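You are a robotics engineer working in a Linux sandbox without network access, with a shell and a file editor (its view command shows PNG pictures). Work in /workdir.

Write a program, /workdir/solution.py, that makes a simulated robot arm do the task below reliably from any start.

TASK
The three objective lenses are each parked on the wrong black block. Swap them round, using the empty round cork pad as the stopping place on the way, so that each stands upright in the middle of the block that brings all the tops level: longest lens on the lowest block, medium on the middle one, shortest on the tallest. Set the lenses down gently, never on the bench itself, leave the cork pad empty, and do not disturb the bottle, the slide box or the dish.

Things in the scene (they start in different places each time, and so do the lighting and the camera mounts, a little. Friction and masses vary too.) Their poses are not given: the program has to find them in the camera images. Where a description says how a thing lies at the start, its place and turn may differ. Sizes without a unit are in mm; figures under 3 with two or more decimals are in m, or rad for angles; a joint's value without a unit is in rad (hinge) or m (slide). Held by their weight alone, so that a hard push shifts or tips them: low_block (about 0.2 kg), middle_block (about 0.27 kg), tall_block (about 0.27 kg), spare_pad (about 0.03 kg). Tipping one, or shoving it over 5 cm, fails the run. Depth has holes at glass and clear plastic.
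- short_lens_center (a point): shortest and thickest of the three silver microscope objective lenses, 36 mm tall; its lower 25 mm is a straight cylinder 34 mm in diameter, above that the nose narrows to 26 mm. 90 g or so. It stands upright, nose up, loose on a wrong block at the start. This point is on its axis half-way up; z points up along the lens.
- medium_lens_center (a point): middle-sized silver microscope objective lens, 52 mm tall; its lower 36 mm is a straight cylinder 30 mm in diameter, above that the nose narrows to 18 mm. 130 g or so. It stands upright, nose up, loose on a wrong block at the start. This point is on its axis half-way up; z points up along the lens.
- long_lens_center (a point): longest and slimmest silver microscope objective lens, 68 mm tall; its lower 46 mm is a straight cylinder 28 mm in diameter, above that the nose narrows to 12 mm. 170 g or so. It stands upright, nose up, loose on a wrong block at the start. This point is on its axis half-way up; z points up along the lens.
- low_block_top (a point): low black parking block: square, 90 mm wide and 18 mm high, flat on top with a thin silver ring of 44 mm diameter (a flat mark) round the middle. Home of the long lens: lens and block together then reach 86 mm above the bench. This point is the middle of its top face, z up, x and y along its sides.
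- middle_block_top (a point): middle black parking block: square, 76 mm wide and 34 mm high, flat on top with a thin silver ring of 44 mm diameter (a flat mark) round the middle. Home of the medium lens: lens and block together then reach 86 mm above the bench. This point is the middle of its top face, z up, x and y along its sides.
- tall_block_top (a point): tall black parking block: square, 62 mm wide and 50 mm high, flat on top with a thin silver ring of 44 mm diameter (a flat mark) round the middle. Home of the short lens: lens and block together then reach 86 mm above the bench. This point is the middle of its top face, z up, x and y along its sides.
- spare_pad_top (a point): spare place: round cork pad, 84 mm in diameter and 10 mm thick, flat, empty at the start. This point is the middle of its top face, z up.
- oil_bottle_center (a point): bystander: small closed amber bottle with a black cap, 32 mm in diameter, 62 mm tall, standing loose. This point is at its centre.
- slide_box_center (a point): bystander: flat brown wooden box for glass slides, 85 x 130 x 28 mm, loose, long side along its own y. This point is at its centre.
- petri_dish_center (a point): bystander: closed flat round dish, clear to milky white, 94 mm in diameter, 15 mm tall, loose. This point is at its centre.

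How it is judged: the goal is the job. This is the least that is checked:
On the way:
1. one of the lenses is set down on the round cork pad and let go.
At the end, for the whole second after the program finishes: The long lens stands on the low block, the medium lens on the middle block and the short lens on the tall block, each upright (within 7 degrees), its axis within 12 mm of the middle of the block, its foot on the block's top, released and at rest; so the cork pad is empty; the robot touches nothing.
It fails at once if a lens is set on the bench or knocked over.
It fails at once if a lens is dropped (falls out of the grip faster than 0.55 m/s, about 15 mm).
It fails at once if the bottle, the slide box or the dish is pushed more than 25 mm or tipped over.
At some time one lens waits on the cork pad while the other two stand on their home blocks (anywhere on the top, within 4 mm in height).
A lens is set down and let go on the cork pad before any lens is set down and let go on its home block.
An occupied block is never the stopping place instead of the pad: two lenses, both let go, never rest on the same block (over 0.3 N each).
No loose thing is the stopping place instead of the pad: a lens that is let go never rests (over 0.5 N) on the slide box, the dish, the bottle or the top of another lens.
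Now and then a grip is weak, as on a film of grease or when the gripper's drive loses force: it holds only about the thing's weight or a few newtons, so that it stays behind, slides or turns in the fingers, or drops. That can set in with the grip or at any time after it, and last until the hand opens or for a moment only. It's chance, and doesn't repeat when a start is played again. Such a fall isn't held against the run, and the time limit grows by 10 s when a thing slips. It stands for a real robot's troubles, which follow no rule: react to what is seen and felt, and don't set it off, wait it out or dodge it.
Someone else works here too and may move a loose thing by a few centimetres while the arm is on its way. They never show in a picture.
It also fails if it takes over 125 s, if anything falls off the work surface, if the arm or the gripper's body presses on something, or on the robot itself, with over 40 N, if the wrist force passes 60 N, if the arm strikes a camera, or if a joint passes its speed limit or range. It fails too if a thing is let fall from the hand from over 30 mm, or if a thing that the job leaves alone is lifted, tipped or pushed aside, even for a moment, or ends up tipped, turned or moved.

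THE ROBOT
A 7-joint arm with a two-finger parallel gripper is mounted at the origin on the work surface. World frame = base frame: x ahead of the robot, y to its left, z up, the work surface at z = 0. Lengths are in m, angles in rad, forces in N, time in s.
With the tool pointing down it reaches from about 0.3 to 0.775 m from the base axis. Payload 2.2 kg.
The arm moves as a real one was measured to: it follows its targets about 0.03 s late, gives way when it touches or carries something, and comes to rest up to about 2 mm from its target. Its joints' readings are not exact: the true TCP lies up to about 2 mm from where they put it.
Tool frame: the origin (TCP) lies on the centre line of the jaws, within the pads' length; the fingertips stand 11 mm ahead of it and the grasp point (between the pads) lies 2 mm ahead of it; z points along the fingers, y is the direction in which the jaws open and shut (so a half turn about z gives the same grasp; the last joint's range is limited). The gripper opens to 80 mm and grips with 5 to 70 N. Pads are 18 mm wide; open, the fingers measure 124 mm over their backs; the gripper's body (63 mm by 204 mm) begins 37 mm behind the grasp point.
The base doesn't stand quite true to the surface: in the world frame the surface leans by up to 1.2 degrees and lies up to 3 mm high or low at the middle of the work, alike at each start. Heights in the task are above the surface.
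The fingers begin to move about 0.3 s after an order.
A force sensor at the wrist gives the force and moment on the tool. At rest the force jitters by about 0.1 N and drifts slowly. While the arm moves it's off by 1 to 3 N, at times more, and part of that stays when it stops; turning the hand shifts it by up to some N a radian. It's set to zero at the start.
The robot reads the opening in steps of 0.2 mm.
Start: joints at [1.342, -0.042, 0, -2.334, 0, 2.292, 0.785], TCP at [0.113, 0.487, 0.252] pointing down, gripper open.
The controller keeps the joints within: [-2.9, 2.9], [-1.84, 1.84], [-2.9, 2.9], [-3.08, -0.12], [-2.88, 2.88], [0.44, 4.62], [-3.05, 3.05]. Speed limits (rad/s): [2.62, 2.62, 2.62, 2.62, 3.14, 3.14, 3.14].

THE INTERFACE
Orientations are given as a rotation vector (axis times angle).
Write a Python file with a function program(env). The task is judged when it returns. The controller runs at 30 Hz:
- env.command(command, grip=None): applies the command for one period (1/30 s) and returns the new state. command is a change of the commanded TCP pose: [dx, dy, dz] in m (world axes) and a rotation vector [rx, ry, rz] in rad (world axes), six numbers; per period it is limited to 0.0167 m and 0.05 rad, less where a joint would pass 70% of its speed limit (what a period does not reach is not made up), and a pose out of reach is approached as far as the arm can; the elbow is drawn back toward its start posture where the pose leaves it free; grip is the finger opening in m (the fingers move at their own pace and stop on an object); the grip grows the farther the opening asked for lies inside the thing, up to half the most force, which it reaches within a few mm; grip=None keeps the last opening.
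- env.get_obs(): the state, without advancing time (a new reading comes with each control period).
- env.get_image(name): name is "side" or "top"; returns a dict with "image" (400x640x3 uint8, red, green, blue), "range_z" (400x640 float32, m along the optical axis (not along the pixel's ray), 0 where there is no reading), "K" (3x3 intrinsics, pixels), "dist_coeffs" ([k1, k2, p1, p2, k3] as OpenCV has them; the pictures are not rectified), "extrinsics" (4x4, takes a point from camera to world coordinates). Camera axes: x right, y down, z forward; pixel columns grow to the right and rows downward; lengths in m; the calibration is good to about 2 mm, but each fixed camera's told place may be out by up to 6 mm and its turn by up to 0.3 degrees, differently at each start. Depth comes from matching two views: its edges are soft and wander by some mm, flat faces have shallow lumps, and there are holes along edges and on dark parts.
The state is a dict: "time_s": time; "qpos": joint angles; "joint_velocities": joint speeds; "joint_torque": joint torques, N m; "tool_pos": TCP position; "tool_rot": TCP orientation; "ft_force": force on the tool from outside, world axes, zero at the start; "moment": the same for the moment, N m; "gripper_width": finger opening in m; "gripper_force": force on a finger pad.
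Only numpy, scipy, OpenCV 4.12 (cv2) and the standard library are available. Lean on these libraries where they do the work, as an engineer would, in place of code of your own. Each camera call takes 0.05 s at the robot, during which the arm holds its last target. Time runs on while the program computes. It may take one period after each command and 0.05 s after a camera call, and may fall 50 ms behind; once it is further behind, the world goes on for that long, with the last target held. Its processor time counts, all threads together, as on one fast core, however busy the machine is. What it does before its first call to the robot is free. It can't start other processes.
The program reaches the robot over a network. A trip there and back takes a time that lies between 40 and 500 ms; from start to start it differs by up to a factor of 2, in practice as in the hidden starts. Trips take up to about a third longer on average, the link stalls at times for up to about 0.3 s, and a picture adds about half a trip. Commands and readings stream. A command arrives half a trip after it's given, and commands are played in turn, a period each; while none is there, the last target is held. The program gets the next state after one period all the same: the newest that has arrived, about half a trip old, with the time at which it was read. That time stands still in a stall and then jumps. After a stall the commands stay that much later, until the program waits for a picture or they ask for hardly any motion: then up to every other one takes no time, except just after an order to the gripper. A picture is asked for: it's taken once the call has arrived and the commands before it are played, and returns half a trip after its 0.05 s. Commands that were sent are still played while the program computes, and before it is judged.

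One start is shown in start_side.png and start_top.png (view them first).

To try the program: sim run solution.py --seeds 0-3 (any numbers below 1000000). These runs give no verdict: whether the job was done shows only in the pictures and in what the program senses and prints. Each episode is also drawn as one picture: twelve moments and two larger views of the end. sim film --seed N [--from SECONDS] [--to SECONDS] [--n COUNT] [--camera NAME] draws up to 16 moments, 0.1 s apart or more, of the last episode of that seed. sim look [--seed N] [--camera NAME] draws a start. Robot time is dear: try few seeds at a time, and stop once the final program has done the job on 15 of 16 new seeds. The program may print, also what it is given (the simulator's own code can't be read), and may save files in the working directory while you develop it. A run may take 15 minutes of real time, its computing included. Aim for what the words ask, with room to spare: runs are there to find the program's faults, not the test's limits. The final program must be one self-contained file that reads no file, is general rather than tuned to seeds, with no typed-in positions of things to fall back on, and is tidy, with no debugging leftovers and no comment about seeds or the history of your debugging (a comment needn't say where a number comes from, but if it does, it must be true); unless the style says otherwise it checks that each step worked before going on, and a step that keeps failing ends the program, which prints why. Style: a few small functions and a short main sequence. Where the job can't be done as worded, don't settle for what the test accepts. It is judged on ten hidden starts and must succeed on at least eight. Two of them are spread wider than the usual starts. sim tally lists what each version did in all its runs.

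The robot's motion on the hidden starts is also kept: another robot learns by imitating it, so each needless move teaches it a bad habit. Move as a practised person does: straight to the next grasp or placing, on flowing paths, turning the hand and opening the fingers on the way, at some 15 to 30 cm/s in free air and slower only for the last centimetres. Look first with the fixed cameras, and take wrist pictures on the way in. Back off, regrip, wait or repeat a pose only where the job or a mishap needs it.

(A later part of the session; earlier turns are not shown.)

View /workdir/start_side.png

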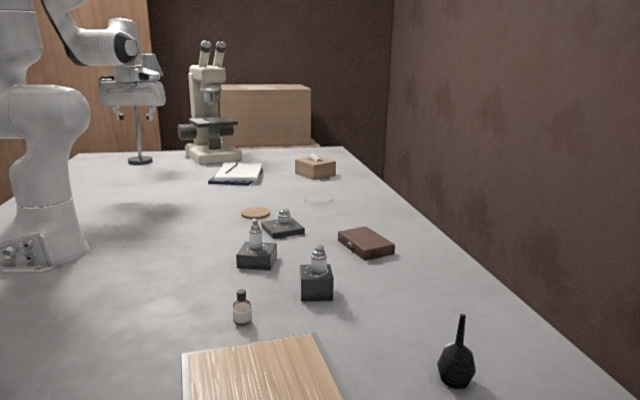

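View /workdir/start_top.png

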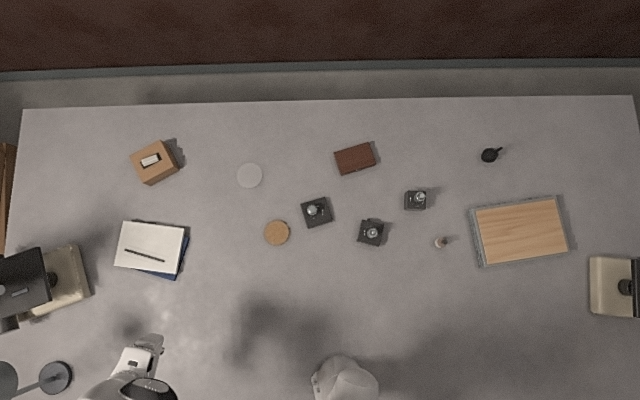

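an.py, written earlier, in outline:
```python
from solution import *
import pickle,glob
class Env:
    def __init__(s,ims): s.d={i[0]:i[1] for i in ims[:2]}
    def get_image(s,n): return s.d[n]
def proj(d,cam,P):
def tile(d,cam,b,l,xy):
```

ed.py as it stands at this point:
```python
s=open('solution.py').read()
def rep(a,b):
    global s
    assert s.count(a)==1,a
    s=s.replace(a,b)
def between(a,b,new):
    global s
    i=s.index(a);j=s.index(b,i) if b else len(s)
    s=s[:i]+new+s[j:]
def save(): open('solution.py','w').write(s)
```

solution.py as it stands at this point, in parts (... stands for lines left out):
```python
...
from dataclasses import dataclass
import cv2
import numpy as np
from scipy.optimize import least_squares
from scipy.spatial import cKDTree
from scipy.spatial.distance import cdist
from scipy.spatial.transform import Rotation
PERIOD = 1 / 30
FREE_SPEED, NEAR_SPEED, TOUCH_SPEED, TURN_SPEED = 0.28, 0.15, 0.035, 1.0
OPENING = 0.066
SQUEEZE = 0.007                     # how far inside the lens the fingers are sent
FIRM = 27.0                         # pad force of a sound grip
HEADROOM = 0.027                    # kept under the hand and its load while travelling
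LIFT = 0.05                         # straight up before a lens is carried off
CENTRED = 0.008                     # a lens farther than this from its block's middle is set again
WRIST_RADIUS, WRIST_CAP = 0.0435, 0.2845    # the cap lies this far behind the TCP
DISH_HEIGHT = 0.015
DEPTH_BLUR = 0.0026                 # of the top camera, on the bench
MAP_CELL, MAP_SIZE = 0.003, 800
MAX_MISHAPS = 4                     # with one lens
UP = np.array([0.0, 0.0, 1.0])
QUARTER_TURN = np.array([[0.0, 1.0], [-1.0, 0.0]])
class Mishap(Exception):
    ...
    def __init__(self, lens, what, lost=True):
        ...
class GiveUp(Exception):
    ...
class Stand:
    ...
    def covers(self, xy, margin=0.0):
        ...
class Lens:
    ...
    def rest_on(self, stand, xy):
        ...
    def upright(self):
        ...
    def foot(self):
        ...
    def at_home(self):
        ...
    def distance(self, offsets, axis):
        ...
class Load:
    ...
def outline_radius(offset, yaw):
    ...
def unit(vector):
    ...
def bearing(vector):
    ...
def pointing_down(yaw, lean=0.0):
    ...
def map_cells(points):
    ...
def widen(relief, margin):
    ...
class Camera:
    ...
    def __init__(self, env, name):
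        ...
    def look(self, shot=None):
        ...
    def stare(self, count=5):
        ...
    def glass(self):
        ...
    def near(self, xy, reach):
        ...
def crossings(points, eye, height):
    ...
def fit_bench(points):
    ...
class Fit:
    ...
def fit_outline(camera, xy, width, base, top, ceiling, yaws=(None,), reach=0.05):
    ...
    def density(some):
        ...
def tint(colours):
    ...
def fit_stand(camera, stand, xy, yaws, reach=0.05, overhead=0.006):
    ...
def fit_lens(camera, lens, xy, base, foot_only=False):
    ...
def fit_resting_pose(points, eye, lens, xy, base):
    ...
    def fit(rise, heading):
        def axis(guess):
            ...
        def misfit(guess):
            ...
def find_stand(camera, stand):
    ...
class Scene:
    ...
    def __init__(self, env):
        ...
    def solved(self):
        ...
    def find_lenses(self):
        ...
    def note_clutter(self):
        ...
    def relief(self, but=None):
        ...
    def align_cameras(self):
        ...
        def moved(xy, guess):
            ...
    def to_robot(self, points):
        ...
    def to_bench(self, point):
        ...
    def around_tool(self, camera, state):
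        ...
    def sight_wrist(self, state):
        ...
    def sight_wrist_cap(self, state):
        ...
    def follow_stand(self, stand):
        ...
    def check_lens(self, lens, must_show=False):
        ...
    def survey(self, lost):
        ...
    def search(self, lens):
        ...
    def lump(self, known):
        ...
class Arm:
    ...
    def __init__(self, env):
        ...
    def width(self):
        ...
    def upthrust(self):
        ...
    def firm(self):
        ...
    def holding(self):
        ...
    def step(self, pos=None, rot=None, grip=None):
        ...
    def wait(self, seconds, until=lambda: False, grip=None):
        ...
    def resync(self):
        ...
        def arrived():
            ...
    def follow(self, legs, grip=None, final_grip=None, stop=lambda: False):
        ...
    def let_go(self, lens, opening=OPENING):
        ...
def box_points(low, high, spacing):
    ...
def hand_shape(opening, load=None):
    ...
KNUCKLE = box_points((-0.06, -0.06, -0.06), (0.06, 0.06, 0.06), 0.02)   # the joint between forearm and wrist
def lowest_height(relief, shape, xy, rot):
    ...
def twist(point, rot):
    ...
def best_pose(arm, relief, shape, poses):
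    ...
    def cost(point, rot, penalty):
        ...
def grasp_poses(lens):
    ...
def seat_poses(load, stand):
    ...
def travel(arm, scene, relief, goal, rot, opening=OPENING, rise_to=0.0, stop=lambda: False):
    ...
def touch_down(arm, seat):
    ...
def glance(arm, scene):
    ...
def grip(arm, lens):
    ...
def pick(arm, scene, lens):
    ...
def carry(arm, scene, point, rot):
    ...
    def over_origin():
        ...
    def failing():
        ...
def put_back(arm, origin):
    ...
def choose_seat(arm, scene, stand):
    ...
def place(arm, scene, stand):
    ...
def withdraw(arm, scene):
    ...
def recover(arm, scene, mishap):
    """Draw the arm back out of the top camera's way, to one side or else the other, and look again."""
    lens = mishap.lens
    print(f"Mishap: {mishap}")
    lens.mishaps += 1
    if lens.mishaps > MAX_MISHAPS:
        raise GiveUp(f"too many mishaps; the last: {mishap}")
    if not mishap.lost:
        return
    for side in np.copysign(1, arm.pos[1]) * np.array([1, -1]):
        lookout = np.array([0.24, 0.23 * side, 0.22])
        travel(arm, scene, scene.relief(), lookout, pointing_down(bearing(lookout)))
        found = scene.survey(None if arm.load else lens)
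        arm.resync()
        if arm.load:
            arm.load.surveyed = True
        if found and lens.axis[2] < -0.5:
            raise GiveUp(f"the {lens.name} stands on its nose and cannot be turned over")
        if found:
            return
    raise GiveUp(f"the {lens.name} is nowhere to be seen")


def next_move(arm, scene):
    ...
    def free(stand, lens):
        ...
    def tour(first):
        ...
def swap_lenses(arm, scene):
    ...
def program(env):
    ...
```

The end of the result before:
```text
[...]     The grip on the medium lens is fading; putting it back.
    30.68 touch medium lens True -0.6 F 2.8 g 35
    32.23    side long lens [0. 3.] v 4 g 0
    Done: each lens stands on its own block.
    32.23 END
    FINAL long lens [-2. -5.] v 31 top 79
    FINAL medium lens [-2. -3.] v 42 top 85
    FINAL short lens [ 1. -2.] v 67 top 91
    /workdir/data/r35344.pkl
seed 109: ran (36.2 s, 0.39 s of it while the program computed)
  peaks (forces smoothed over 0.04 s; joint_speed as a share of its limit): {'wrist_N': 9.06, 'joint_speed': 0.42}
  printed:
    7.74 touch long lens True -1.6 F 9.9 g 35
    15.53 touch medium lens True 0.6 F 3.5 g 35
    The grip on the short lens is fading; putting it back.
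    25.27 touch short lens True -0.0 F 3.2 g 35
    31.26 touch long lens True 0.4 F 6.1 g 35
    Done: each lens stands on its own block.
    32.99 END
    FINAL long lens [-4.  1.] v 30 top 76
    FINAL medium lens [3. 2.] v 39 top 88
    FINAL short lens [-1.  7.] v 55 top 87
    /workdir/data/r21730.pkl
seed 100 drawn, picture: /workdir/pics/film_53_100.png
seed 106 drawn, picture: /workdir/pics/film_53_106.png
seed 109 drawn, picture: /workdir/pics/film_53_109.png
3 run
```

```bash
cd /workdir; for s in 101 102 103 104 105 107; do p=$(sim look --seed $s --camera top | grep -o '/workdir.*png'); python3 - $s $p <<'E'
import sys,glob,pickle,cv2,numpy as np
a=cv2.resize(cv2.imread(sys.argv[2]),(640,400))[...,::-1].astype(float)
print(sys.argv[1],min((round(abs(a-pickle.load(open(f,'rb'))[1][0][1]['image']).mean(),1),f) for f in glob.glob('looks/*')))
E
done | tee ids.txt; sim run dev.py --seeds $(grep -E '64613|94355' ids.txt | cut -d' ' -f1 | paste -sd,)
```

```text
101 (np.float64(2.2), 'looks/8711.pkl')
102 (np.float64(2.7), 'looks/55510.pkl')
103 (np.float64(2.2), 'looks/64613.pkl')
104 (np.float64(2.5), 'looks/94355.pkl')
105 (np.float64(2.5), 'looks/10450.pkl')
107 (np.float64(2.5), 'looks/97348.pkl')
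seed 103: ran (34.41 s, 0.38 s of it while the program computed)
  peaks (forces smoothed over 0.04 s; joint_speed as a share of its limit): {'wrist_N': 7.14, 'joint_speed': 0.35}; upsets: ['spare_pad was moved 18 mm at 6.1 s']
  printed:
    3.07   side middle block [ 4. -4.] v 129 g 0
    3.07    side long lens [ 1. -7.] v 22 g 2
    7.16   side cork pad [ -1. -19.] v 319 g 158
    8.63 touch long lens True 0.8 F 7.1 g 35
    15.04 touch medium lens True -1.0 F 11.9 g 35
    22.26 touch short lens True 1.4 F 8.3 g 35
    24.44   side tall block [-1.  7.] v 72 g 10
    24.44    side short lens [ 8. -7.] v 2 g 4
    30.08 touch long lens True -2.6 F 2.6 g 35
    31.52   side middle block [ 5. -7.] v 141 g 6
    Done: each lens stands on its own block.
    31.52 END
    FINAL long lens [-2.  7.] v 37 top 78
    FINAL medium lens [-2.  4.] v 33 top 85
    FINAL short lens [-1.  5.] v 68 top 89
    /workdir/data/r64613.pkl
seed 104: ran (34.93 s, 0.38 s of it while the program computed)
  peaks (forces smoothed over 0.04 s; joint_speed as a share of its limit): {'wrist_N': 7.85, 'joint_speed': 0.68}
  printed:
    8.39 touch medium lens True 1.9 F 14.1 g 35
    10.93   side cork pad [ 7. 35.] v 1 g 1
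    10.93    side medium lens [34. 26.] v 0 g 0
    14.97 touch short lens True -1.4 F 5.2 g 35
    17.33   side cork pad [3. 6.] v 59 g 2
    17.33    side medium lens [1. 1.] v 5 g 0
    21.88 touch long lens True -1.1 F 3.7 g 35
    30.06 touch medium lens True -0.3 F 1.7 g 35
    Done: each lens stands on its own block.
    31.56 END
    FINAL long lens [3. 1.] v 42 top 79
    FINAL medium lens [ 3. -1.] v 44 top 87
    FINAL short lens [-1.  0.] v 68 top 88
    /workdir/data/r94355.pkl
seed 103 drawn, picture: /workdir/pics/film_55_103.png
seed 104 drawn, picture: /workdir/pics/film_55_104.png
2 run
```

```bash
cd /workdir; cat > an8.py <<'E'
from an import *
E=[]
for f in sorted(glob.glob('data/r*')+glob.glob('old5/r*')+glob.glob('old/r*')+glob.glob('old2/r*')):
    ims,log=pickle.load(open(f,'rb'));sc=Scene(Env(ims));R=[];sc.top.env.d['top']=ims[3][1];sc.sight_wrist_cap(ims[3][2]);s0=sc.shift
    for n,d,o in ims[2:]:
        if n=='side':
            sc.side.look(d)
            if o['tool_pos'][0]>.3 and abs(o['tool_rot'][2])<.05:
                sc.sight_wrist(o);b=min(sc.stands,key=lambda s:np.hypot(*(s.xy-o['tool_pos'][:2])));r=fit_stand(sc.side,b,b.xy,[b.yaw]).xy-b.xy
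                if np.hypot(*r)<.009: R.append(r)
    sc.top.look(ims[-1][1]);e=[]
    rel=[log[i][2] for i in range(1,len(log)) if log[i-1][2]['gripper_force']>30>log[i][2]['gripper_force']]
    for l in sc.lenses:
        xy=fit_lens(sc.top,l,l.home.xy,l.home.height).xy;c=[o for o in rel if np.hypot(*(o['tool_pos'][:2]-xy))<.02 and abs(o['tool_pos'][2]-l.home.height-l.hold)<.009]
        if c: e.append((xy+sc.shift-c[-1]['tool_pos'][:2])*1e3)
    E.append([np.mean(e,0)[1],np.mean(R,0)[1]*1e3,(s0-sc.shift)[1]*1e3]);print(f,np.array(E[-1]))
E=np.array(E);print(E.mean(0),E.std(0),(E[:,0]+.7*E[:,1]).std(),(E[:,0]+.7*E[:,1]).mean())
E
python3 an8.py
```

```text
data/r21730.pkl [ 1.9  0.  -2.3]
data/r28876.pkl [-1.1  0.6 -4.3]
data/r35344.pkl [-4.3  0.2  3.5]
data/r64613.pkl [ 4.1 -1.1  7.4]
data/r94355.pkl [-0.9  0.1  3.8]
old/r2110.pkl [-1.   1.4  1.3]
old/r33717.pkl [0.5 1.4 0.6]
old/r48865.pkl [-0.6  0.6  4. ]
old/r61249.pkl [-3.4  1.4  2.5]
old2/r2110.pkl [-1.4  1.1  1.6]
old2/r61249.pkl [-3.3  0.9  1.6]
old2/r66991.pkl [ 0.9 -0.3 -0.6]
old2/r74298.pkl [ 0.9 -0.4 -2.8]
old5/r22698.pkl [ 2.9  0.3 -1.1]
old5/r33010.pkl [0.9 1.  2. ]
old5/r3749.pkl [ 0.1 -0.4 -1.4]
old5/r52391.pkl [ 0.5 -0.6 -1.2]
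old5/r76603.pkl [ 0.9 -1.7  0.5]
old5/r78240.pkl [0.1 0.3 2.7]
old5/r80516.pkl [ 1.2  1.  -1.5]
old5/r81263.pkl [-2.3 -0.1 -0.9]
[-0.2  0.3  0.7] [2.  0.8 2.7] 1.846554971707135 0.03533757279732847
```

```bash
cd /workdir; (cat solution.py harness.py; cat <<'E'
_f=Scene.follow_stand
Scene.follow_stand=lambda s,st: False if st.is_pad else _f(s,st)
E
) > dev.py; sim run dev.py --seeds 23; awk 'length>120' solution.py; sed -n '1,/^# -* moving/p' solution.py
```

```text
seed 23: ran (37.37 s, 0.52 s of it while the program computed)
  peaks (forces smoothed over 0.04 s; joint_speed as a share of its limit): {'wrist_N': 6.2, 'joint_speed': 0.51}; upsets: ['spare_pad was moved 27 mm at 2.4 s']
  printed:
    3.24    side medium lens [-9. -3.] v 13 g 5
    Mishap: the medium lens cannot be set down yet, as the cork pad is hidden
    8.53    top short lens [-2. 12.] v 60 g 35
    8.62   side cork pad [20.6 18.8] v 315 g 0
    11.79 touch medium lens True -0.5 F 2.5 g 35
    18.74 touch short lens True 0.4 F 2.2 g 35
    21.89   side tall block [-45.  50.] v 0 g 0
    21.89    side short lens [-34.  22.] v 0 g 0
    25.82 touch long lens True -0.9 F 3.5 g 35
    33.07 touch medium lens True -0.7 F 4.4 g 35
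    34.52   side low block [ 5. -4.] v 461 g 4
    34.52    side long lens [-2.  0.] v 8 g 0
    34.52   side tall block [-43.  44.] v 0 g 0
    34.52    side short lens [28. 32.] v 0 g 0
    Done: each lens stands on its own block.
    34.52 END
    FINAL long lens [0. 1.] v 22 top 76
    FINAL medium lens [-2.  6.] v 37 top 84
    FINAL short lens [0. 1.] v 65 top 88
    /workdir/data/r80516.pkl
seed 23 drawn, picture: /workdir/pics/film_56_23.png
1 run
"""Swap three objective lenses onto their home blocks by way of the cork pad.

Things are located in the bench frame: x, y as the top camera sees them, height above the bench.
The top camera surveys the scene. The side camera, which can see under the hand, ties that frame
to the robot's wrist and checks for changes just before each grasp and each placing.
"""
from dataclasses import dataclass

import cv2
import numpy as np
from scipy.optimize import least_squares
from scipy.spatial import cKDTree
from scipy.spatial.distance import cdist
from scipy.spatial.transform import Rotation

PERIOD = 1 / 30
FREE_SPEED, NEAR_SPEED, TOUCH_SPEED, TURN_SPEED = 0.28, 0.15, 0.035, 1.0
OPENING = 0.066
SQUEEZE = 0.007                     # how far inside the lens the fingers are sent
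FIRM = 27.0                         # pad force of a sound grip
HEADROOM = 0.027                    # kept under the hand and its load while travelling
LIFT = 0.05                         # straight up before a lens is carried off
CENTRED = 0.008                     # a lens farther than this from its block's middle is set again
WRIST_RADIUS, WRIST_CAP = 0.0435, 0.2845    # the cap lies this far behind the TCP
DISH_HEIGHT = 0.015
DEPTH_BLUR = 0.0026                 # of the top camera, on the bench
MAP_CELL, MAP_SIZE = 0.003, 800
MAX_MISHAPS = 4                     # with one lens
UP = np.array([0.0, 0.0, 1.0])
QUARTER_TURN = np.array([[0.0, 1.0], [-1.0, 0.0]])


class Mishap(Exception):
    """A step did not work. If the lens is lost, it has to be looked for before going on."""

    def __init__(self, lens, what, lost=True):
        super().__init__(f"the {lens.name} {what}")
        self.lens, self.lost = lens, lost


class GiveUp(Exception):
    """The job cannot be carried on."""


@dataclass(eq=False)
class Stand:
    """A square block or the round pad."""
    name: str
    width: float
    height: float
    is_pad: bool = False
    xy: np.ndarray = None
    yaw: float = None

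    def covers(self, xy, margin=0.0):
        return outline_radius(xy - self.xy, self.yaw) < self.width / 2 + margin


@dataclass(eq=False)
class Lens:
    name: str
    width: float
    nose_width: float
    barrel: float               # length of the straight part
    length: float
    hold: float                 # from the foot to the TCP when gripped
    home: Stand
    stand: Stand = None
    xy: np.ndarray = None       # of its middle
    base: float = 0.0           # height of what it rests on
    axis: np.ndarray = None     # from foot to nose
    seen: bool = False          # since it was last put down
    mishaps: int = 0

    def rest_on(self, stand, xy):
        self.stand, self.xy, self.base, self.axis, self.seen = stand, np.array(xy), stand.height, UP, False

    @property
    def upright(self):
        return self.axis[2] > 0.5

    @property
    def foot(self):
        if self.upright:
            return np.r_[self.xy, self.base]
        return np.r_[self.xy, self.base + self.width / 2] - self.axis * self.length / 2

    @property
    def at_home(self):
        return self.stand is self.home and self.upright and np.linalg.norm(self.xy - self.home.xy) < CENTRED

    def distance(self, offsets, axis):
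        """Rough signed distance from its surface, for offsets from its middle."""
        along = offsets @ axis
        radius = np.interp(along + self.length / 2, [self.barrel, 0.4 * self.barrel + 0.6 * self.length],
                           [self.width / 2, self.nose_width / 2])
        return np.maximum(np.linalg.norm(offsets - np.outer(along, axis), axis=1) - radius,
                          abs(along) - self.length / 2)


@dataclass
class Load:
    """A lens in the hand, with its foot and axis in the tool frame."""
    lens: Lens
    foot: np.ndarray
    axis: np.ndarray
    surveyed: bool = False      # the scene has been seen from above while it was held


def outline_radius(offset, yaw):
    """Half the width of the square (or the circle, if yaw is None) through each offset."""
    x, y = offset[..., 0], offset[..., 1]
    if yaw is None:
        return np.hypot(x, y)
    return np.maximum(abs(x * np.cos(yaw) + y * np.sin(yaw)), abs(y * np.cos(yaw) - x * np.sin(yaw)))


def unit(vector):
    return vector / np.linalg.norm(vector)


def bearing(vector):
    return np.arctan2(vector[1], vector[0])


def pointing_down(yaw, lean=0.0):
    """A tool orientation, leaning about the jaws' axis so that the wrist moves toward the yaw."""
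    return Rotation.from_euler("xyz", [np.pi, lean, yaw])


def map_cells(points):
    return tuple(np.clip(np.rint(points[..., :2] / MAP_CELL).astype(int) + MAP_SIZE // 2, 0, MAP_SIZE - 1).T)


def widen(relief, margin):
    size = 2 * round(margin / MAP_CELL) + 1
    return cv2.dilate(relief, cv2.getStructuringElement(cv2.MORPH_ELLIPSE, (size, size)))


# ---------------------------------------------------------------- seeing

class Camera:
    """A fixed depth camera; look() leaves its coloured points in the bench frame."""

    def __init__(self, env, name):
        self.env, self.name = env, name
        shot = env.get_image(name)
        rows, cols = np.indices(shot["range_z"].shape, dtype=np.float32)
        pixels = np.dstack([cols, rows]).reshape(-1, 1, 2)
        rays = cv2.undistortPoints(pixels, np.array(shot["K"]), np.array(shot["dist_coeffs"]))[:, 0]
        pose = np.array(shot["extrinsics"])
        self.rays, self.eye = np.c_[rays, np.ones(len(rays))] @ pose[:3, :3].T, pose[:3, 3]
        self.look(shot)
        self.plane = fit_bench(self.points[::5])
        self.rays[:, 2] -= self.rays[:, :2] @ self.plane[:2]
        self.eye[2] -= self.plane @ [*self.eye[:2], 1]
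        self.look(shot)

    def look(self, shot=None):
        shot = shot or self.env.get_image(self.name)
        depth = shot["range_z"].ravel()
        points = self.eye + self.rays * depth[:, None]
        x, y, z = points.T
        keep = np.flatnonzero((depth > 0) & (x > 0.17) & (x * x + y * y < 0.9 ** 2) & (z > -0.04))
        self.points, self.colours = points[keep], shot["image"].reshape(-1, 3)[keep]
        self.holes = shot["range_z"] == 0

    def stare(self, count=5):
        """Like look(), with the depth averaged over several pictures."""
        shots = [self.env.get_image(self.name) for _ in range(count)]
        depths = np.array([shot["range_z"] for shot in shots])
        self.look({**shots[0], "range_z": depths.sum(axis=0) / np.maximum((depths > 0).sum(axis=0), 1)})

    def glass(self):
        """Points at the dish's height wherever the depth picture has a wide hole."""
        wide = cv2.morphologyEx(self.holes.astype(np.uint8), cv2.MORPH_OPEN, np.ones((9, 9), np.uint8))
        return crossings(self.eye + self.rays[wide.ravel() > 0], self.eye, DISH_HEIGHT)

    def near(self, xy, reach):
        x, y, _ = self.points.T
        return self.points[(abs(x - xy[0]) < reach) & (abs(y - xy[1]) < reach)]


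def crossings(points, eye, height):
    """Where the lines of sight to the points pass a height."""
    return points + (eye - points) * ((height - points[:, 2]) / (eye[2] - points[:, 2]))[:, None]


def fit_bench(points):
    """The plane z = a x + b y + c of the bench top."""
    terms, plane = np.c_[points[:, :2], np.ones(len(points))], np.zeros(3)
    for band in (0.03, 0.01, 0.006, 0.005):
        flat = abs(points[:, 2] - terms @ plane) < band
        plane = np.linalg.lstsq(terms[flat], points[flat, 2], rcond=None)[0]
    return plane


@dataclass
class Fit:
    xy: np.ndarray
    yaw: float
    votes: float        # pixels for this place, less those against
    gain: float         # votes more than at the expected place


def fit_outline(camera, xy, width, base, top, ceiling, yaws=(None,), reach=0.05):
    """Place a prism's outline near xy so that it holds the raised points and none of the low ones."""
    cell = 0.001
    half = int(0.75 * width / cell)
    span = int(reach / cell)
    size = 2 * (half + span) + 1

    def density(some):
        index = np.rint((some[:, :2] - xy) / cell).astype(int) + half + span
        index = index[((index >= 0) & (index < size)).all(axis=1)]
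        counts = np.bincount(index @ [size, 1], minlength=size * size).reshape(size, size)
        return cv2.GaussianBlur(counts.astype(np.float32), (0, 0), 2.5)

    points = camera.near(xy, 0.25)
    raised = points[:, 2] > (base + top) / 2
    against = np.maximum(density(points[~raised]), density(crossings(points[~raised], camera.eye, top)))
    votes = density(points[raised & (points[:, 2] < ceiling)]) - against
    grid = np.dstack(np.mgrid[-half:half + 1, -half:half + 1]) * cell
    shapes = [np.clip((width / 2 - outline_radius(grid, yaw)) / cell + 0.5, 0, 1) for yaw in yaws]
    scores = np.array([cv2.matchTemplate(votes, shape.astype(np.float32), cv2.TM_CCORR) for shape in shapes])
    turn, *place = np.unravel_index(scores.argmax(), scores.shape)
    expected = scores[:, span - 3:span + 4, span - 3:span + 4].max()
    return Fit(xy + (np.array(place) - span) * cell, yaws[turn], scores.max(), scores.max() - expected)


def tint(colours):
    """Each colour's warmth (red over blue) and brightness, compared with the bench that most of them show."""
    red, green, blue = (colours / np.median(colours[::20], axis=0)).T
    return (red - blue) / (np.maximum(red, blue) + 0.01), (red + green + blue) / 3


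def fit_stand(camera, stand, xy, yaws, reach=0.05, overhead=0.006):
    """A stand near xy; points up to some way overhead count as part of it."""
    return fit_outline(camera, xy, stand.width, 0.0, stand.height, stand.height + overhead,
                       [None] if stand.is_pad else yaws, reach)


def fit_lens(camera, lens, xy, base, foot_only=False):
    """An upright lens near xy. From the side only its foot gives a true range."""
    top, ceiling = (0.018, 0.027) if foot_only else (lens.barrel, lens.length + 0.006)
    return fit_outline(camera, xy, lens.width, base, base + top, base + ceiling, reach=0.035)


def fit_resting_pose(points, eye, lens, xy, base):
    """(xy, axis) of a lens that is upright, on its nose or lying, by comparing blurred heights from above."""
    levels = base + np.arange(lens.length + 0.003, 0, -0.002)
    sight_lines = np.vstack([crossings(points, eye, level) for level in levels])
    spots = sight_lines[-len(points):]
    blur = np.exp(-cdist(spots, spots, "sqeuclidean") / (2 * DEPTH_BLUR ** 2))
    blur /= blur.sum(axis=1, keepdims=True)

    def fit(rise, heading):
        def axis(guess):
            return rise * UP if rise else np.array([np.cos(heading + guess[2]), np.sin(heading + guess[2]), 0])

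        def misfit(guess):
            middle = np.r_[xy + guess[:2], base + (lens.length if rise else lens.width) / 2]
            solid = np.clip(0.5 - lens.distance(sight_lines - middle, axis(guess)) / 0.002, 0, 1)
            heights = 0.002 * np.maximum.accumulate(solid.reshape(len(levels), -1)).sum(axis=0)
            return blur @ heights - np.maximum(points[:, 2] - base, 0)

        best = least_squares(misfit, np.zeros(3), x_scale=[0.003, 0.003, 0.2], ftol=0.002, max_nfev=12)
        return best.cost * (0.8 if rise > 0 else 1), xy + best.x[:2], axis(best.x)

    fits = [fit(1, 0), fit(-1, 0)] + [fit(0, heading) for heading in np.arange(8) * np.pi / 4]
    return min(fits, key=lambda found: found[0])[1:]


def find_stand(camera, stand):
    """Search the whole top view for the stand by colour, height and size; False if it is not seen."""
    warmth, brightness = tint(camera.colours)
    alike = warmth > 0.25 if stand.is_pad else (abs(warmth) < 0.18) & (brightness < 0.8)
    spots = camera.points[alike & (abs(camera.points[:, 2] - stand.height) < 0.006), :2]
    seeds = spots[np.linalg.norm(spots, axis=1) < 0.8][::3]
    if len(seeds) < 10:
        return False
    tree = cKDTree(spots)
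    within, around = (tree.query_ball_point(seeds, k * stand.width, return_length=True) for k in (0.7, 1.1))
    face = spots[tree.query_ball_point(seeds[(2 * within - around).argmax()], 0.8 * stand.width)]
    fit = fit_stand(camera, stand, face.mean(axis=0), np.radians(np.arange(0, 90, 5)), reach=0.025, overhead=0.075)
    if fit.votes < (15000 if stand.is_pad else 30000) * stand.width ** 2:
        return False
    stand.xy, stand.yaw = fit.xy, fit.yaw
    return True


class Scene:
    """Where everything is, and how the bench frame lies in the robot's."""

    def __init__(self, env):
        low, middle, tall = self.blocks = [Stand("low block", 0.090, 0.018), Stand("middle block", 0.076, 0.034),
                                           Stand("tall block", 0.062, 0.050)]
        self.pad = Stand("cork pad", 0.084, 0.010, is_pad=True)
        self.stands = self.blocks + [self.pad]
        self.lenses = [Lens("long lens", 0.028, 0.012, 0.046, 0.068, 0.041, low),
                       Lens("medium lens", 0.030, 0.018, 0.036, 0.052, 0.028, middle),
                       Lens("short lens", 0.034, 0.026, 0.025, 0.036, 0.019, tall)]
        self.top, self.side = Camera(env, "top"), Camera(env, "side")
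        self.plane = (self.top.plane + self.side.plane) / 2
        self.shift, self.sightings = np.zeros(2), 0
        for stand in self.stands:
            if not find_stand(self.top, stand):
                raise GiveUp(f"the {stand.name} is not to be seen")
        self.find_lenses()
        self.align_cameras()
        self.note_clutter()

    @property
    def solved(self):
        return all(lens.at_home for lens in self.lenses)

    def find_lenses(self):
        """Of the two ways in which every lens can be on a wrong block, take the one the heights fit."""
        seen = []
        for block in self.blocks:
            points = self.top.near(block.xy, block.width)
            seen.append(np.sort(points[block.covers(points[:, :2]), 2])[-4] - block.height)
        order = min((self.lenses[k:] + self.lenses[:k] for k in (1, 2)),
                    key=lambda lenses: sum(abs(lens.length - h) for lens, h in zip(lenses, seen)))
        for lens, block in zip(order, self.blocks):
            lens.rest_on(block, fit_lens(self.top, lens, block.xy, block.height).xy)
            lens.seen = True

    def note_clutter(self):
        """Keep the points of everything on the bench that is neither a stand nor a lens."""
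        points = np.vstack([self.top.points, self.top.glass()])
        points = points[(points[:, 2] > 0.012) & (points[:, 2] < 0.13)]
        known = [stand.covers(points[:, :2], 0.015) for stand in self.stands]
        known += [np.linalg.norm(points[:, :2] - lens.xy, axis=1) < lens.length / 2 + 0.015 for lens in self.lenses]
        points = points[~np.any(known, axis=0)]
        self.clutter = points[cKDTree(points).query_ball_point(points, 0.009, return_length=True) > 4]

    def relief(self, but=None):
        """A height map of all things except one lens."""
        grid = np.mgrid[-0.066:0.066:MAP_CELL, -0.066:0.066:MAP_CELL].reshape(2, -1).T
        tops = [(stand.xy + grid[stand.covers(stand.xy + grid)], stand.height) for stand in self.stands]
        tops += [(lens.xy + grid[np.hypot(*grid.T) < lens.width / 2], lens.base + lens.length)
                 for lens in self.lenses if lens is not but]
        relief = np.zeros((MAP_SIZE, MAP_SIZE), np.float32)
        np.maximum.at(relief, map_cells(self.clutter), self.clutter[:, 2].astype(np.float32))
        relief = np.maximum(relief, widen(relief * (relief > 0.045), 0.009))    # of the bottle only the cap shows
        for xy, height in tops:
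            np.maximum.at(relief, map_cells(xy), np.float32(height))
        return cv2.morphologyEx(relief, cv2.MORPH_CLOSE, np.ones((3, 3), np.uint8))

    def align_cameras(self):
        """Shift and slightly turn the side camera so that it sees the stands where the top camera does."""
        fits = [fit_stand(self.side, stand, stand.xy, [stand.yaw], reach=0.025) for stand in self.stands]
        self.side_votes = {stand: fit.votes for stand, fit in zip(self.stands, fits)}
        seen, wanted = np.array([fit.xy for fit in fits]), np.array([stand.xy for stand in self.stands])
        trust = np.array([[np.clip(fit.votes / 100, 0, 1)] for fit in fits])

        def moved(xy, guess):
            return xy + guess[:2] + guess[2] * (xy - seen.mean(axis=0)) @ QUARTER_TURN

        best = least_squares(lambda guess: np.append(trust * (moved(seen, guess) - wanted), 0.2 * guess[2]),
                             np.zeros(3), loss="soft_l1", f_scale=0.002).x
        self.side.eye[:2] = moved(self.side.eye[:2], best)
        self.side.rays[:, :2] += best[2] * self.side.rays[:, :2] @ QUARTER_TURN
        self.shift = -best[:2] / 2

    def to_robot(self, points):
        points = np.array(points, dtype=float)
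        points[..., 2] += points[..., :2] @ self.plane[:2] + self.plane[2]
        points[..., :2] += self.shift
        return points

    def to_bench(self, point):
        return 2 * point - self.to_robot(point)

    def around_tool(self, camera, state):
        """A camera's points as offsets from the tool's axis, and distances behind the TCP."""
        back = -Rotation.from_rotvec(state["tool_rot"]).as_matrix()[:, 2]
        points = self.to_robot(camera.near(state["tool_pos"], 0.1)) - state["tool_pos"]
        behind = points @ back
        return (points - np.outer(behind, back))[:, :2], behind

    def sight_wrist(self, state):
        """Correct x and y by where the side camera sees the round wrist."""
        offsets, behind = self.around_tool(self.side, state)
        facing = offsets @ unit(self.side.eye[:2] - state["tool_pos"][:2]) > 0.012
        outward = offsets @ state["tool_pos"][:2] > 0
        round_part = (behind > 0.148) & (behind < np.where(outward, 0.22, 0.168))
        arc = offsets[facing & round_part & (np.hypot(*offsets.T) < 0.058)]
        if len(arc) > 60:
            error = least_squares(lambda centre: np.hypot(*(arc - centre).T) - WRIST_RADIUS, [0, 0],
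                                  loss="soft_l1", f_scale=0.001, xtol=1e-3).x
            self.sightings += 1
            self.shift = self.shift - error / (self.sightings + 0.3)

    def sight_wrist_cap(self, state):
        """Correct the bench's height by where the top camera sees the wrist's cap."""
        self.top.look()
        offsets, behind = self.around_tool(self.top, state)
        cap = behind[(np.hypot(*offsets.T) < 0.02) & (abs(behind - WRIST_CAP) < 0.015)]
        if len(cap) > 40:
            self.plane[2] -= np.median(cap) - WRIST_CAP

    def follow_stand(self, stand):
        """Follow a stand, and any lens on it, if the side view shows it moved; False if it is hidden."""
        fit = fit_stand(self.side, stand, stand.xy, (stand.yaw or 0) + np.radians([0, -8, 8, -16, 16]))
        in_view = fit.votes > max(35, 0.3 * self.side_votes[stand])
        if in_view and np.linalg.norm(fit.xy - stand.xy) > 0.008 and fit.gain > 8 + 0.1 * fit.votes:
            for lens in self.lenses:
                if lens.stand is stand:
                    lens.xy = lens.xy + fit.xy - stand.xy
            stand.xy, stand.yaw = fit.xy, fit.yaw
        return in_view

    def check_lens(self, lens, must_show=False):
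        """Raise a mishap if the side view shows that an upright lens is not where it should be."""
        if lens.stand:
            self.follow_stand(lens.stand)
        fit = fit_lens(self.side, lens, lens.xy, lens.base, foot_only=True)
        away, error = unit(lens.xy - self.side.eye[:2]), fit.xy - lens.xy
        error = error - 0.3 * (error @ away) * away     # range is less sure than bearing
        shifted = np.linalg.norm(error) > CENTRED and fit.gain > 4 + 0.15 * fit.votes
        lens.seen = lens.seen or fit.votes > 2.5
        if shifted or fit.votes < -3 or (must_show and not lens.seen):
            raise Mishap(lens, "is not seen where it should be")

    def survey(self, lost):
        """Measure everything again from above and search for a lost lens; False if that is not seen."""
        self.top.look()
        for stand in self.stands:
            if find_stand(self.top, stand):
                for lens in self.lenses:
                    if lens.stand is stand and lens is not lost:
                        fit = fit_lens(self.top, lens, stand.xy, stand.height)
                        lens.xy = fit.xy if fit.votes > 10 else lens.xy
        return lost is None or self.search(lost)

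    def search(self, lens):
        """Find a lens as the grey lump that nothing else accounts for, once it has stopped rolling."""
        ground = self.relief(but=lens)
        known, before = widen(ground, 0.006), None
        for _ in range(30):
            xy = self.lump(known)
            if xy is None:
                return False
            if before is not None and np.linalg.norm(xy - before) < 0.002:
                break
            before = xy
            self.top.look()
        self.top.stare()
        base, points = float(ground[map_cells(xy)]), self.top.near(xy, lens.length / 2 + 0.014)
        points = points[(known[map_cells(points)] < base + 0.006) & (points[:, 2] < base + 0.08)]
        lens.xy, lens.axis = fit_resting_pose(points, self.top.eye, lens, xy, base)
        lens.base, lens.stand = base, next((stand for stand in self.stands if stand.covers(xy)), None)
        lens.seen = True
        self.note_clutter()
        return True

    def lump(self, known):
        """The middle of the densest cluster of grey points above a known relief, if there is one."""
        points = self.top.points[tint(self.top.colours)[0] < 0.2]
        spots = points[(points[:, 2] > known[map_cells(points)] + 0.016) & (points[:, 2] < 0.125)]
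        tree = cKDTree(spots)
        crowd = tree.query_ball_point(spots, 0.02, return_length=True)
        if crowd.max(initial=0) < 35:
            return None
        return spots[tree.query_ball_point(spots[crowd.argmax()], 0.05), :2].mean(axis=0)


# ---------------------------------------------------------------- moving
```

```bash
cd /workdir; python3 - <<'E'
from ed import *
rep('shifted = np.linalg.norm(error) > CENTRED and','shifted = np.linalg.norm(error) > (0.011 if lens.seen else CENTRED) and')
rep('''    lens.mishaps += 1
''','''    lens.mishaps, lens.seen = lens.mishaps + 1, False
''')
save()
E
sim run solution.py --seeds 200-207
```

```text
seed 200: ran (30.29 s, 0.17 s of it while the program computed)
  peaks (forces smoothed over 0.04 s; joint_speed as a share of its limit): {'wrist_N': 4.84, 'joint_speed': 0.44}
  printed:
    Done: each lens stands on its own block.
seed 201: ran (30.8 s, 0.18 s of it while the program computed)
  peaks (forces smoothed over 0.04 s; joint_speed as a share of its limit): {'wrist_N': 5.83, 'joint_speed': 0.36}
  printed:
    Done: each lens stands on its own block.
seed 202: ran (34.74 s, 0.17 s of it while the program computed)
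  peaks (forces smoothed over 0.04 s; joint_speed as a share of its limit): {'wrist_N': 10.21, 'joint_speed': 0.43}
  printed:
    The grip on the short lens is fading; putting it back.
    Done: each lens stands on its own block.
seed 203: ran (31.21 s, 0.18 s of it while the program computed)
  peaks (forces smoothed over 0.04 s; joint_speed as a share of its limit): {'wrist_N': 6.15, 'joint_speed': 0.46}; upsets: ['spare_pad was moved 23 mm at 2.5 s']
  printed:
    Done: each lens stands on its own block.
seed 204: ran (31.24 s, 0.15 s of it while the program computed)
  peaks (forces smoothed over 0.04 s; joint_speed as a share of its limit): {'wrist_N': 5.22, 'joint_speed': 0.49}
  printed:
    Done: each lens stands on its own block.
seed 205: ran (29.87 s, 0.15 s of it while the program computed)
  peaks (forces smoothed over 0.04 s; joint_speed as a share of its limit): {'wrist_N': 6.06, 'joint_speed': 0.5}; upsets: ['spare_pad was moved 21 mm at 5.5 s']
  printed:
    Done: each lens stands on its own block.
seed 206: ran (32.56 s, 0.15 s of it while the program computed)
  peaks (forces smoothed over 0.04 s; joint_speed as a share of its limit): {'wrist_N': 4.74, 'joint_speed': 0.45}; upsets: ['spare_pad was moved 22 mm at 6.4 s']
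  printed:
    The grip on the medium lens is fading; putting it back.
    Done: each lens stands on its own block.
seed 207: ran (30.94 s, 0.16 s of it while the program computed)
  peaks (forces smoothed over 0.04 s; joint_speed as a share of its limit): {'wrist_N': 7.84, 'joint_speed': 0.49}; upsets: ['spare_pad was moved 16 mm at 5.3 s']
  printed:
    Done: each lens stands on its own block.
seed 200 drawn, picture: /workdir/pics/film_64_200.png
seed 201 drawn, picture: /workdir/pics/film_64_201.png
seed 202 drawn, picture: /workdir/pics/film_64_202.png
seed 203 drawn, picture: /workdir/pics/film_64_203.png
seed 204 drawn, picture: /workdir/pics/film_64_204.png
seed 205 drawn, picture: /workdir/pics/film_64_205.png
seed 206 drawn, picture: /workdir/pics/film_64_206.png
seed 207 drawn, picture: /workdir/pics/film_64_207.png
8 run
```

```bash
cd /workdir; sim run solution.py --seeds 208-215 | grep -v drawn; sim tally; python3 - <<'E'
import cv2,glob,numpy as np
T=[]
for s in range(200,216):
    im=cv2.imread(glob.glob(f'pics/film_*_{s}.png')[0]);t=cv2.resize(im[850:1050,770:1010],None,fx=2,fy=2,interpolation=cv2.INTER_CUBIC);cv2.putText(t,str(s),(5,390),0,.8,(0,0,255),2);T.append(t)
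cv2.imwrite('a.png',np.vstack([np.hstack(T[i:i+4]) for i in range(0,16,4)]))
E
```

View /workdir/a.png

```text
seed 208: ran (32.35 s, 0.17 s of it while the program computed)
  peaks (forces smoothed over 0.04 s; joint_speed as a share of its limit): {'wrist_N': 10.82, 'joint_speed': 0.42}
  printed:
    The grip on the medium lens is fading; putting it back.
    Done: each lens stands on its own block.
seed 209: ran (31.42 s, 0.17 s of it while the program computed)
  peaks (forces smoothed over 0.04 s; joint_speed as a share of its limit): {'wrist_N': 12.14, 'joint_speed': 0.44}
  printed:
    Done: each lens stands on its own block.
seed 210: ran (31.74 s, 0.17 s of it while the program computed)
  peaks (forces smoothed over 0.04 s; joint_speed as a share of its limit): {'wrist_N': 8.08, 'joint_speed': 0.46}; upsets: ['spare_pad was moved 23 mm at 2.3 s']
  printed:
    Done: each lens stands on its own block.
seed 211: ran (30.39 s, 0.17 s of it while the program computed)
  peaks (forces smoothed over 0.04 s; joint_speed as a share of its limit): {'wrist_N': 8.51, 'joint_speed': 0.38}; upsets: ['spare_pad was moved 22 mm at 6.4 s']
  printed:
    Done: each lens stands on its own block.
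seed 212: ran (31.12 s, 0.16 s of it while the program computed)
  peaks (forces smoothed over 0.04 s; joint_speed as a share of its limit): {'wrist_N': 5.31, 'joint_speed': 0.43}
  printed:
    Done: each lens stands on its own block.
seed 213: ran (33.41 s, 0.13 s of it while the program computed)
  peaks (forces smoothed over 0.04 s; joint_speed as a share of its limit): {'wrist_N': 5.38, 'joint_speed': 0.45}
  printed:
    The grip on the long lens is fading; putting it back.
    Done: each lens stands on its own block.
seed 214: ran (31.74 s, 0.17 s of it while the program computed)
  peaks (forces smoothed over 0.04 s; joint_speed as a share of its limit): {'wrist_N': 12.37, 'joint_speed': 0.47}; upsets: ['spare_pad was moved 24 mm at 4.9 s']
  printed:
    Done: each lens stands on its own block.
seed 215: ran (31.53 s, 0.17 s of it while the program computed)
  peaks (forces smoothed over 0.04 s; joint_speed as a share of its limit): {'wrist_N': 15.64, 'joint_speed': 0.37}; upsets: ['spare_pad was moved 25 mm at 2.2 s']
  printed:
    Done: each lens stands on its own block.
8 run
version 1, grab.py: 6 runs, on seeds 0-5; peak wrist force 0 N, highest fall 0 mm, largest shift of a thing to be left alone 0 mm
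version 2, grab2.py: 3 runs, on seeds 6-8; peak wrist force 7 N, highest fall 0 mm, largest shift of a thing to be left alone 0 mm
version 3, dev.py: 4 runs, on seeds 0-3; peak wrist force 8 N, highest fall 0 mm, largest shift of a thing to be left alone 0 mm
version 4, dev.py: 4 runs, on seeds 2-5; peak wrist force 8 N, highest fall 60 mm, largest shift of a thing to be left alone 0 mm
version 5, dev.py: 5 runs, on seeds 9-13; peak wrist force 11 N, highest fall 60 mm, largest shift of a thing to be left alone 26 mm
version 6, dev.py: 4 runs, on seeds 9-12; peak wrist force 12 N, highest fall 94 mm, largest shift of a thing to be left alone 24 mm
version 7, dev.py: 8 runs, on seeds 20-27; peak wrist force 11 N, highest fall 1 mm, largest shift of a thing to be left alone 0 mm
version 8, grab3.py: 16 runs, on seeds 100-115; peak wrist force 0 N, highest fall 0 mm, largest shift of a thing to be left alone 0 mm
version 9, dev.py: 5 runs, on seeds 100,103-104,106,109; peak wrist force 9 N, highest fall 0 mm, largest shift of a thing to be left alone 0 mm
version 10, dev.py: 1 runs, on seeds 23; peak wrist force 6 N, highest fall 0 mm, largest shift of a thing to be left alone 0 mm
version 11, solution.py as it stands: 16 runs, on seeds 200-215; peak wrist force 16 N, highest fall 0 mm, largest shift of a thing to be left alone 0 mm
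```

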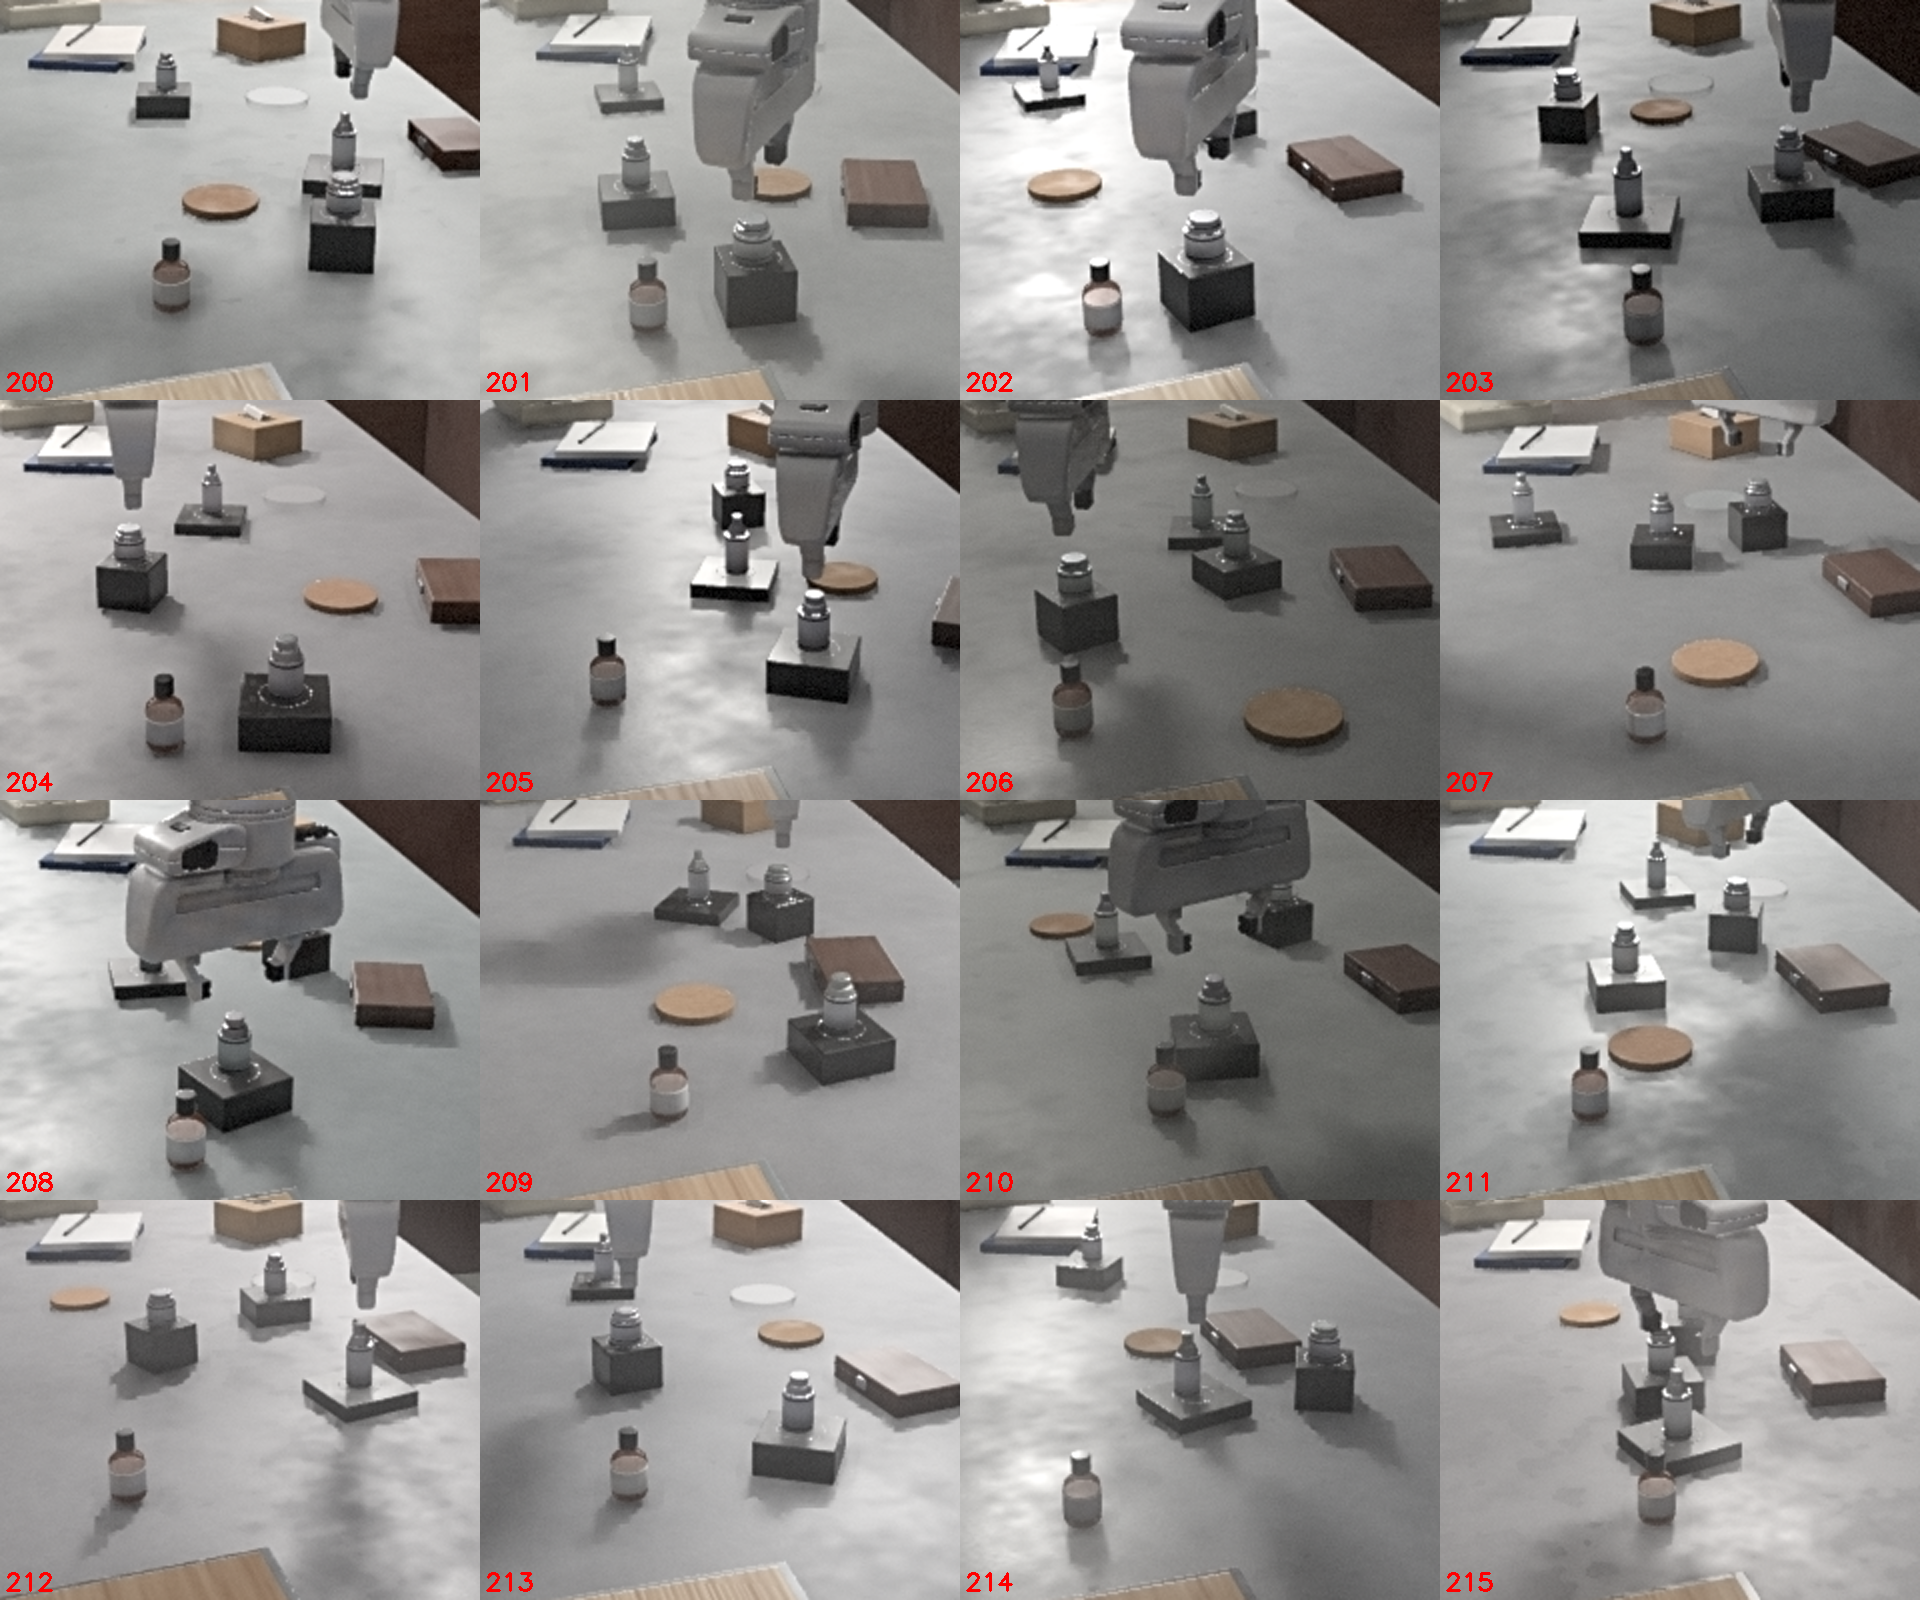

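```bash
cd /workdir; for s in 202 208 215; do sim film --seed $s --from 24 --to 30 --n 4 --camera side | grep -o '/workdir.*png'; done > fl.txt; python3 - <<'E'
import cv2,numpy as np
ims=[cv2.imread(p.strip()) for p in open('fl.txt')];print([i.shape for i in ims]);a=np.vstack(ims);cv2.imwrite('a.png',cv2.resize(a,None,fx=1900/max(a.shape),fy=1900/max(a.shape),interpolation=cv2.INTER_CUBIC))
E
wc -l solution.py; grep -nE 'seed|open\(|pickle' solution.py
```

View /workdir/a.png

```text
[(900, 1200, 3), (900, 1200, 3), (900, 1200, 3)]
838 solution.py
279:    seeds = spots[np.linalg.norm(spots, axis=1) < 0.8][::3]
280:    if len(seeds) < 10:
283:    within, around = (tree.query_ball_point(seeds, k * stand.width, return_length=True) for k in (0.7, 1.1))
284:    face = spots[tree.query_ball_point(seeds[(2 * within - around).argmax()], 0.8 * stand.width)]
```

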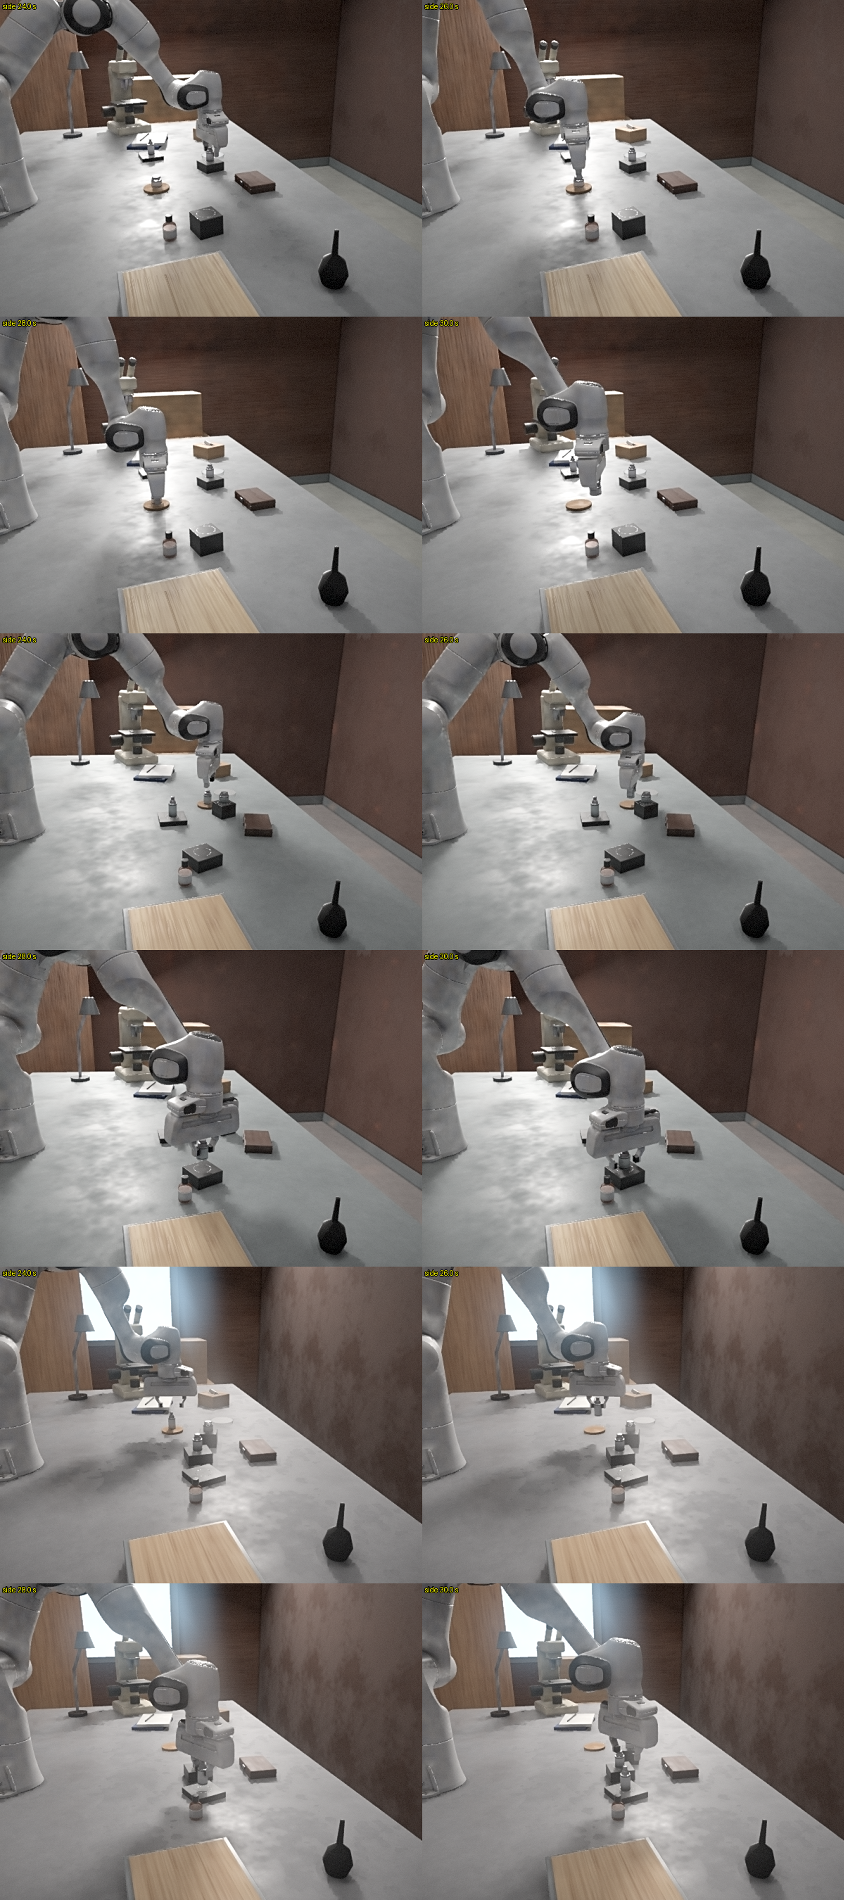

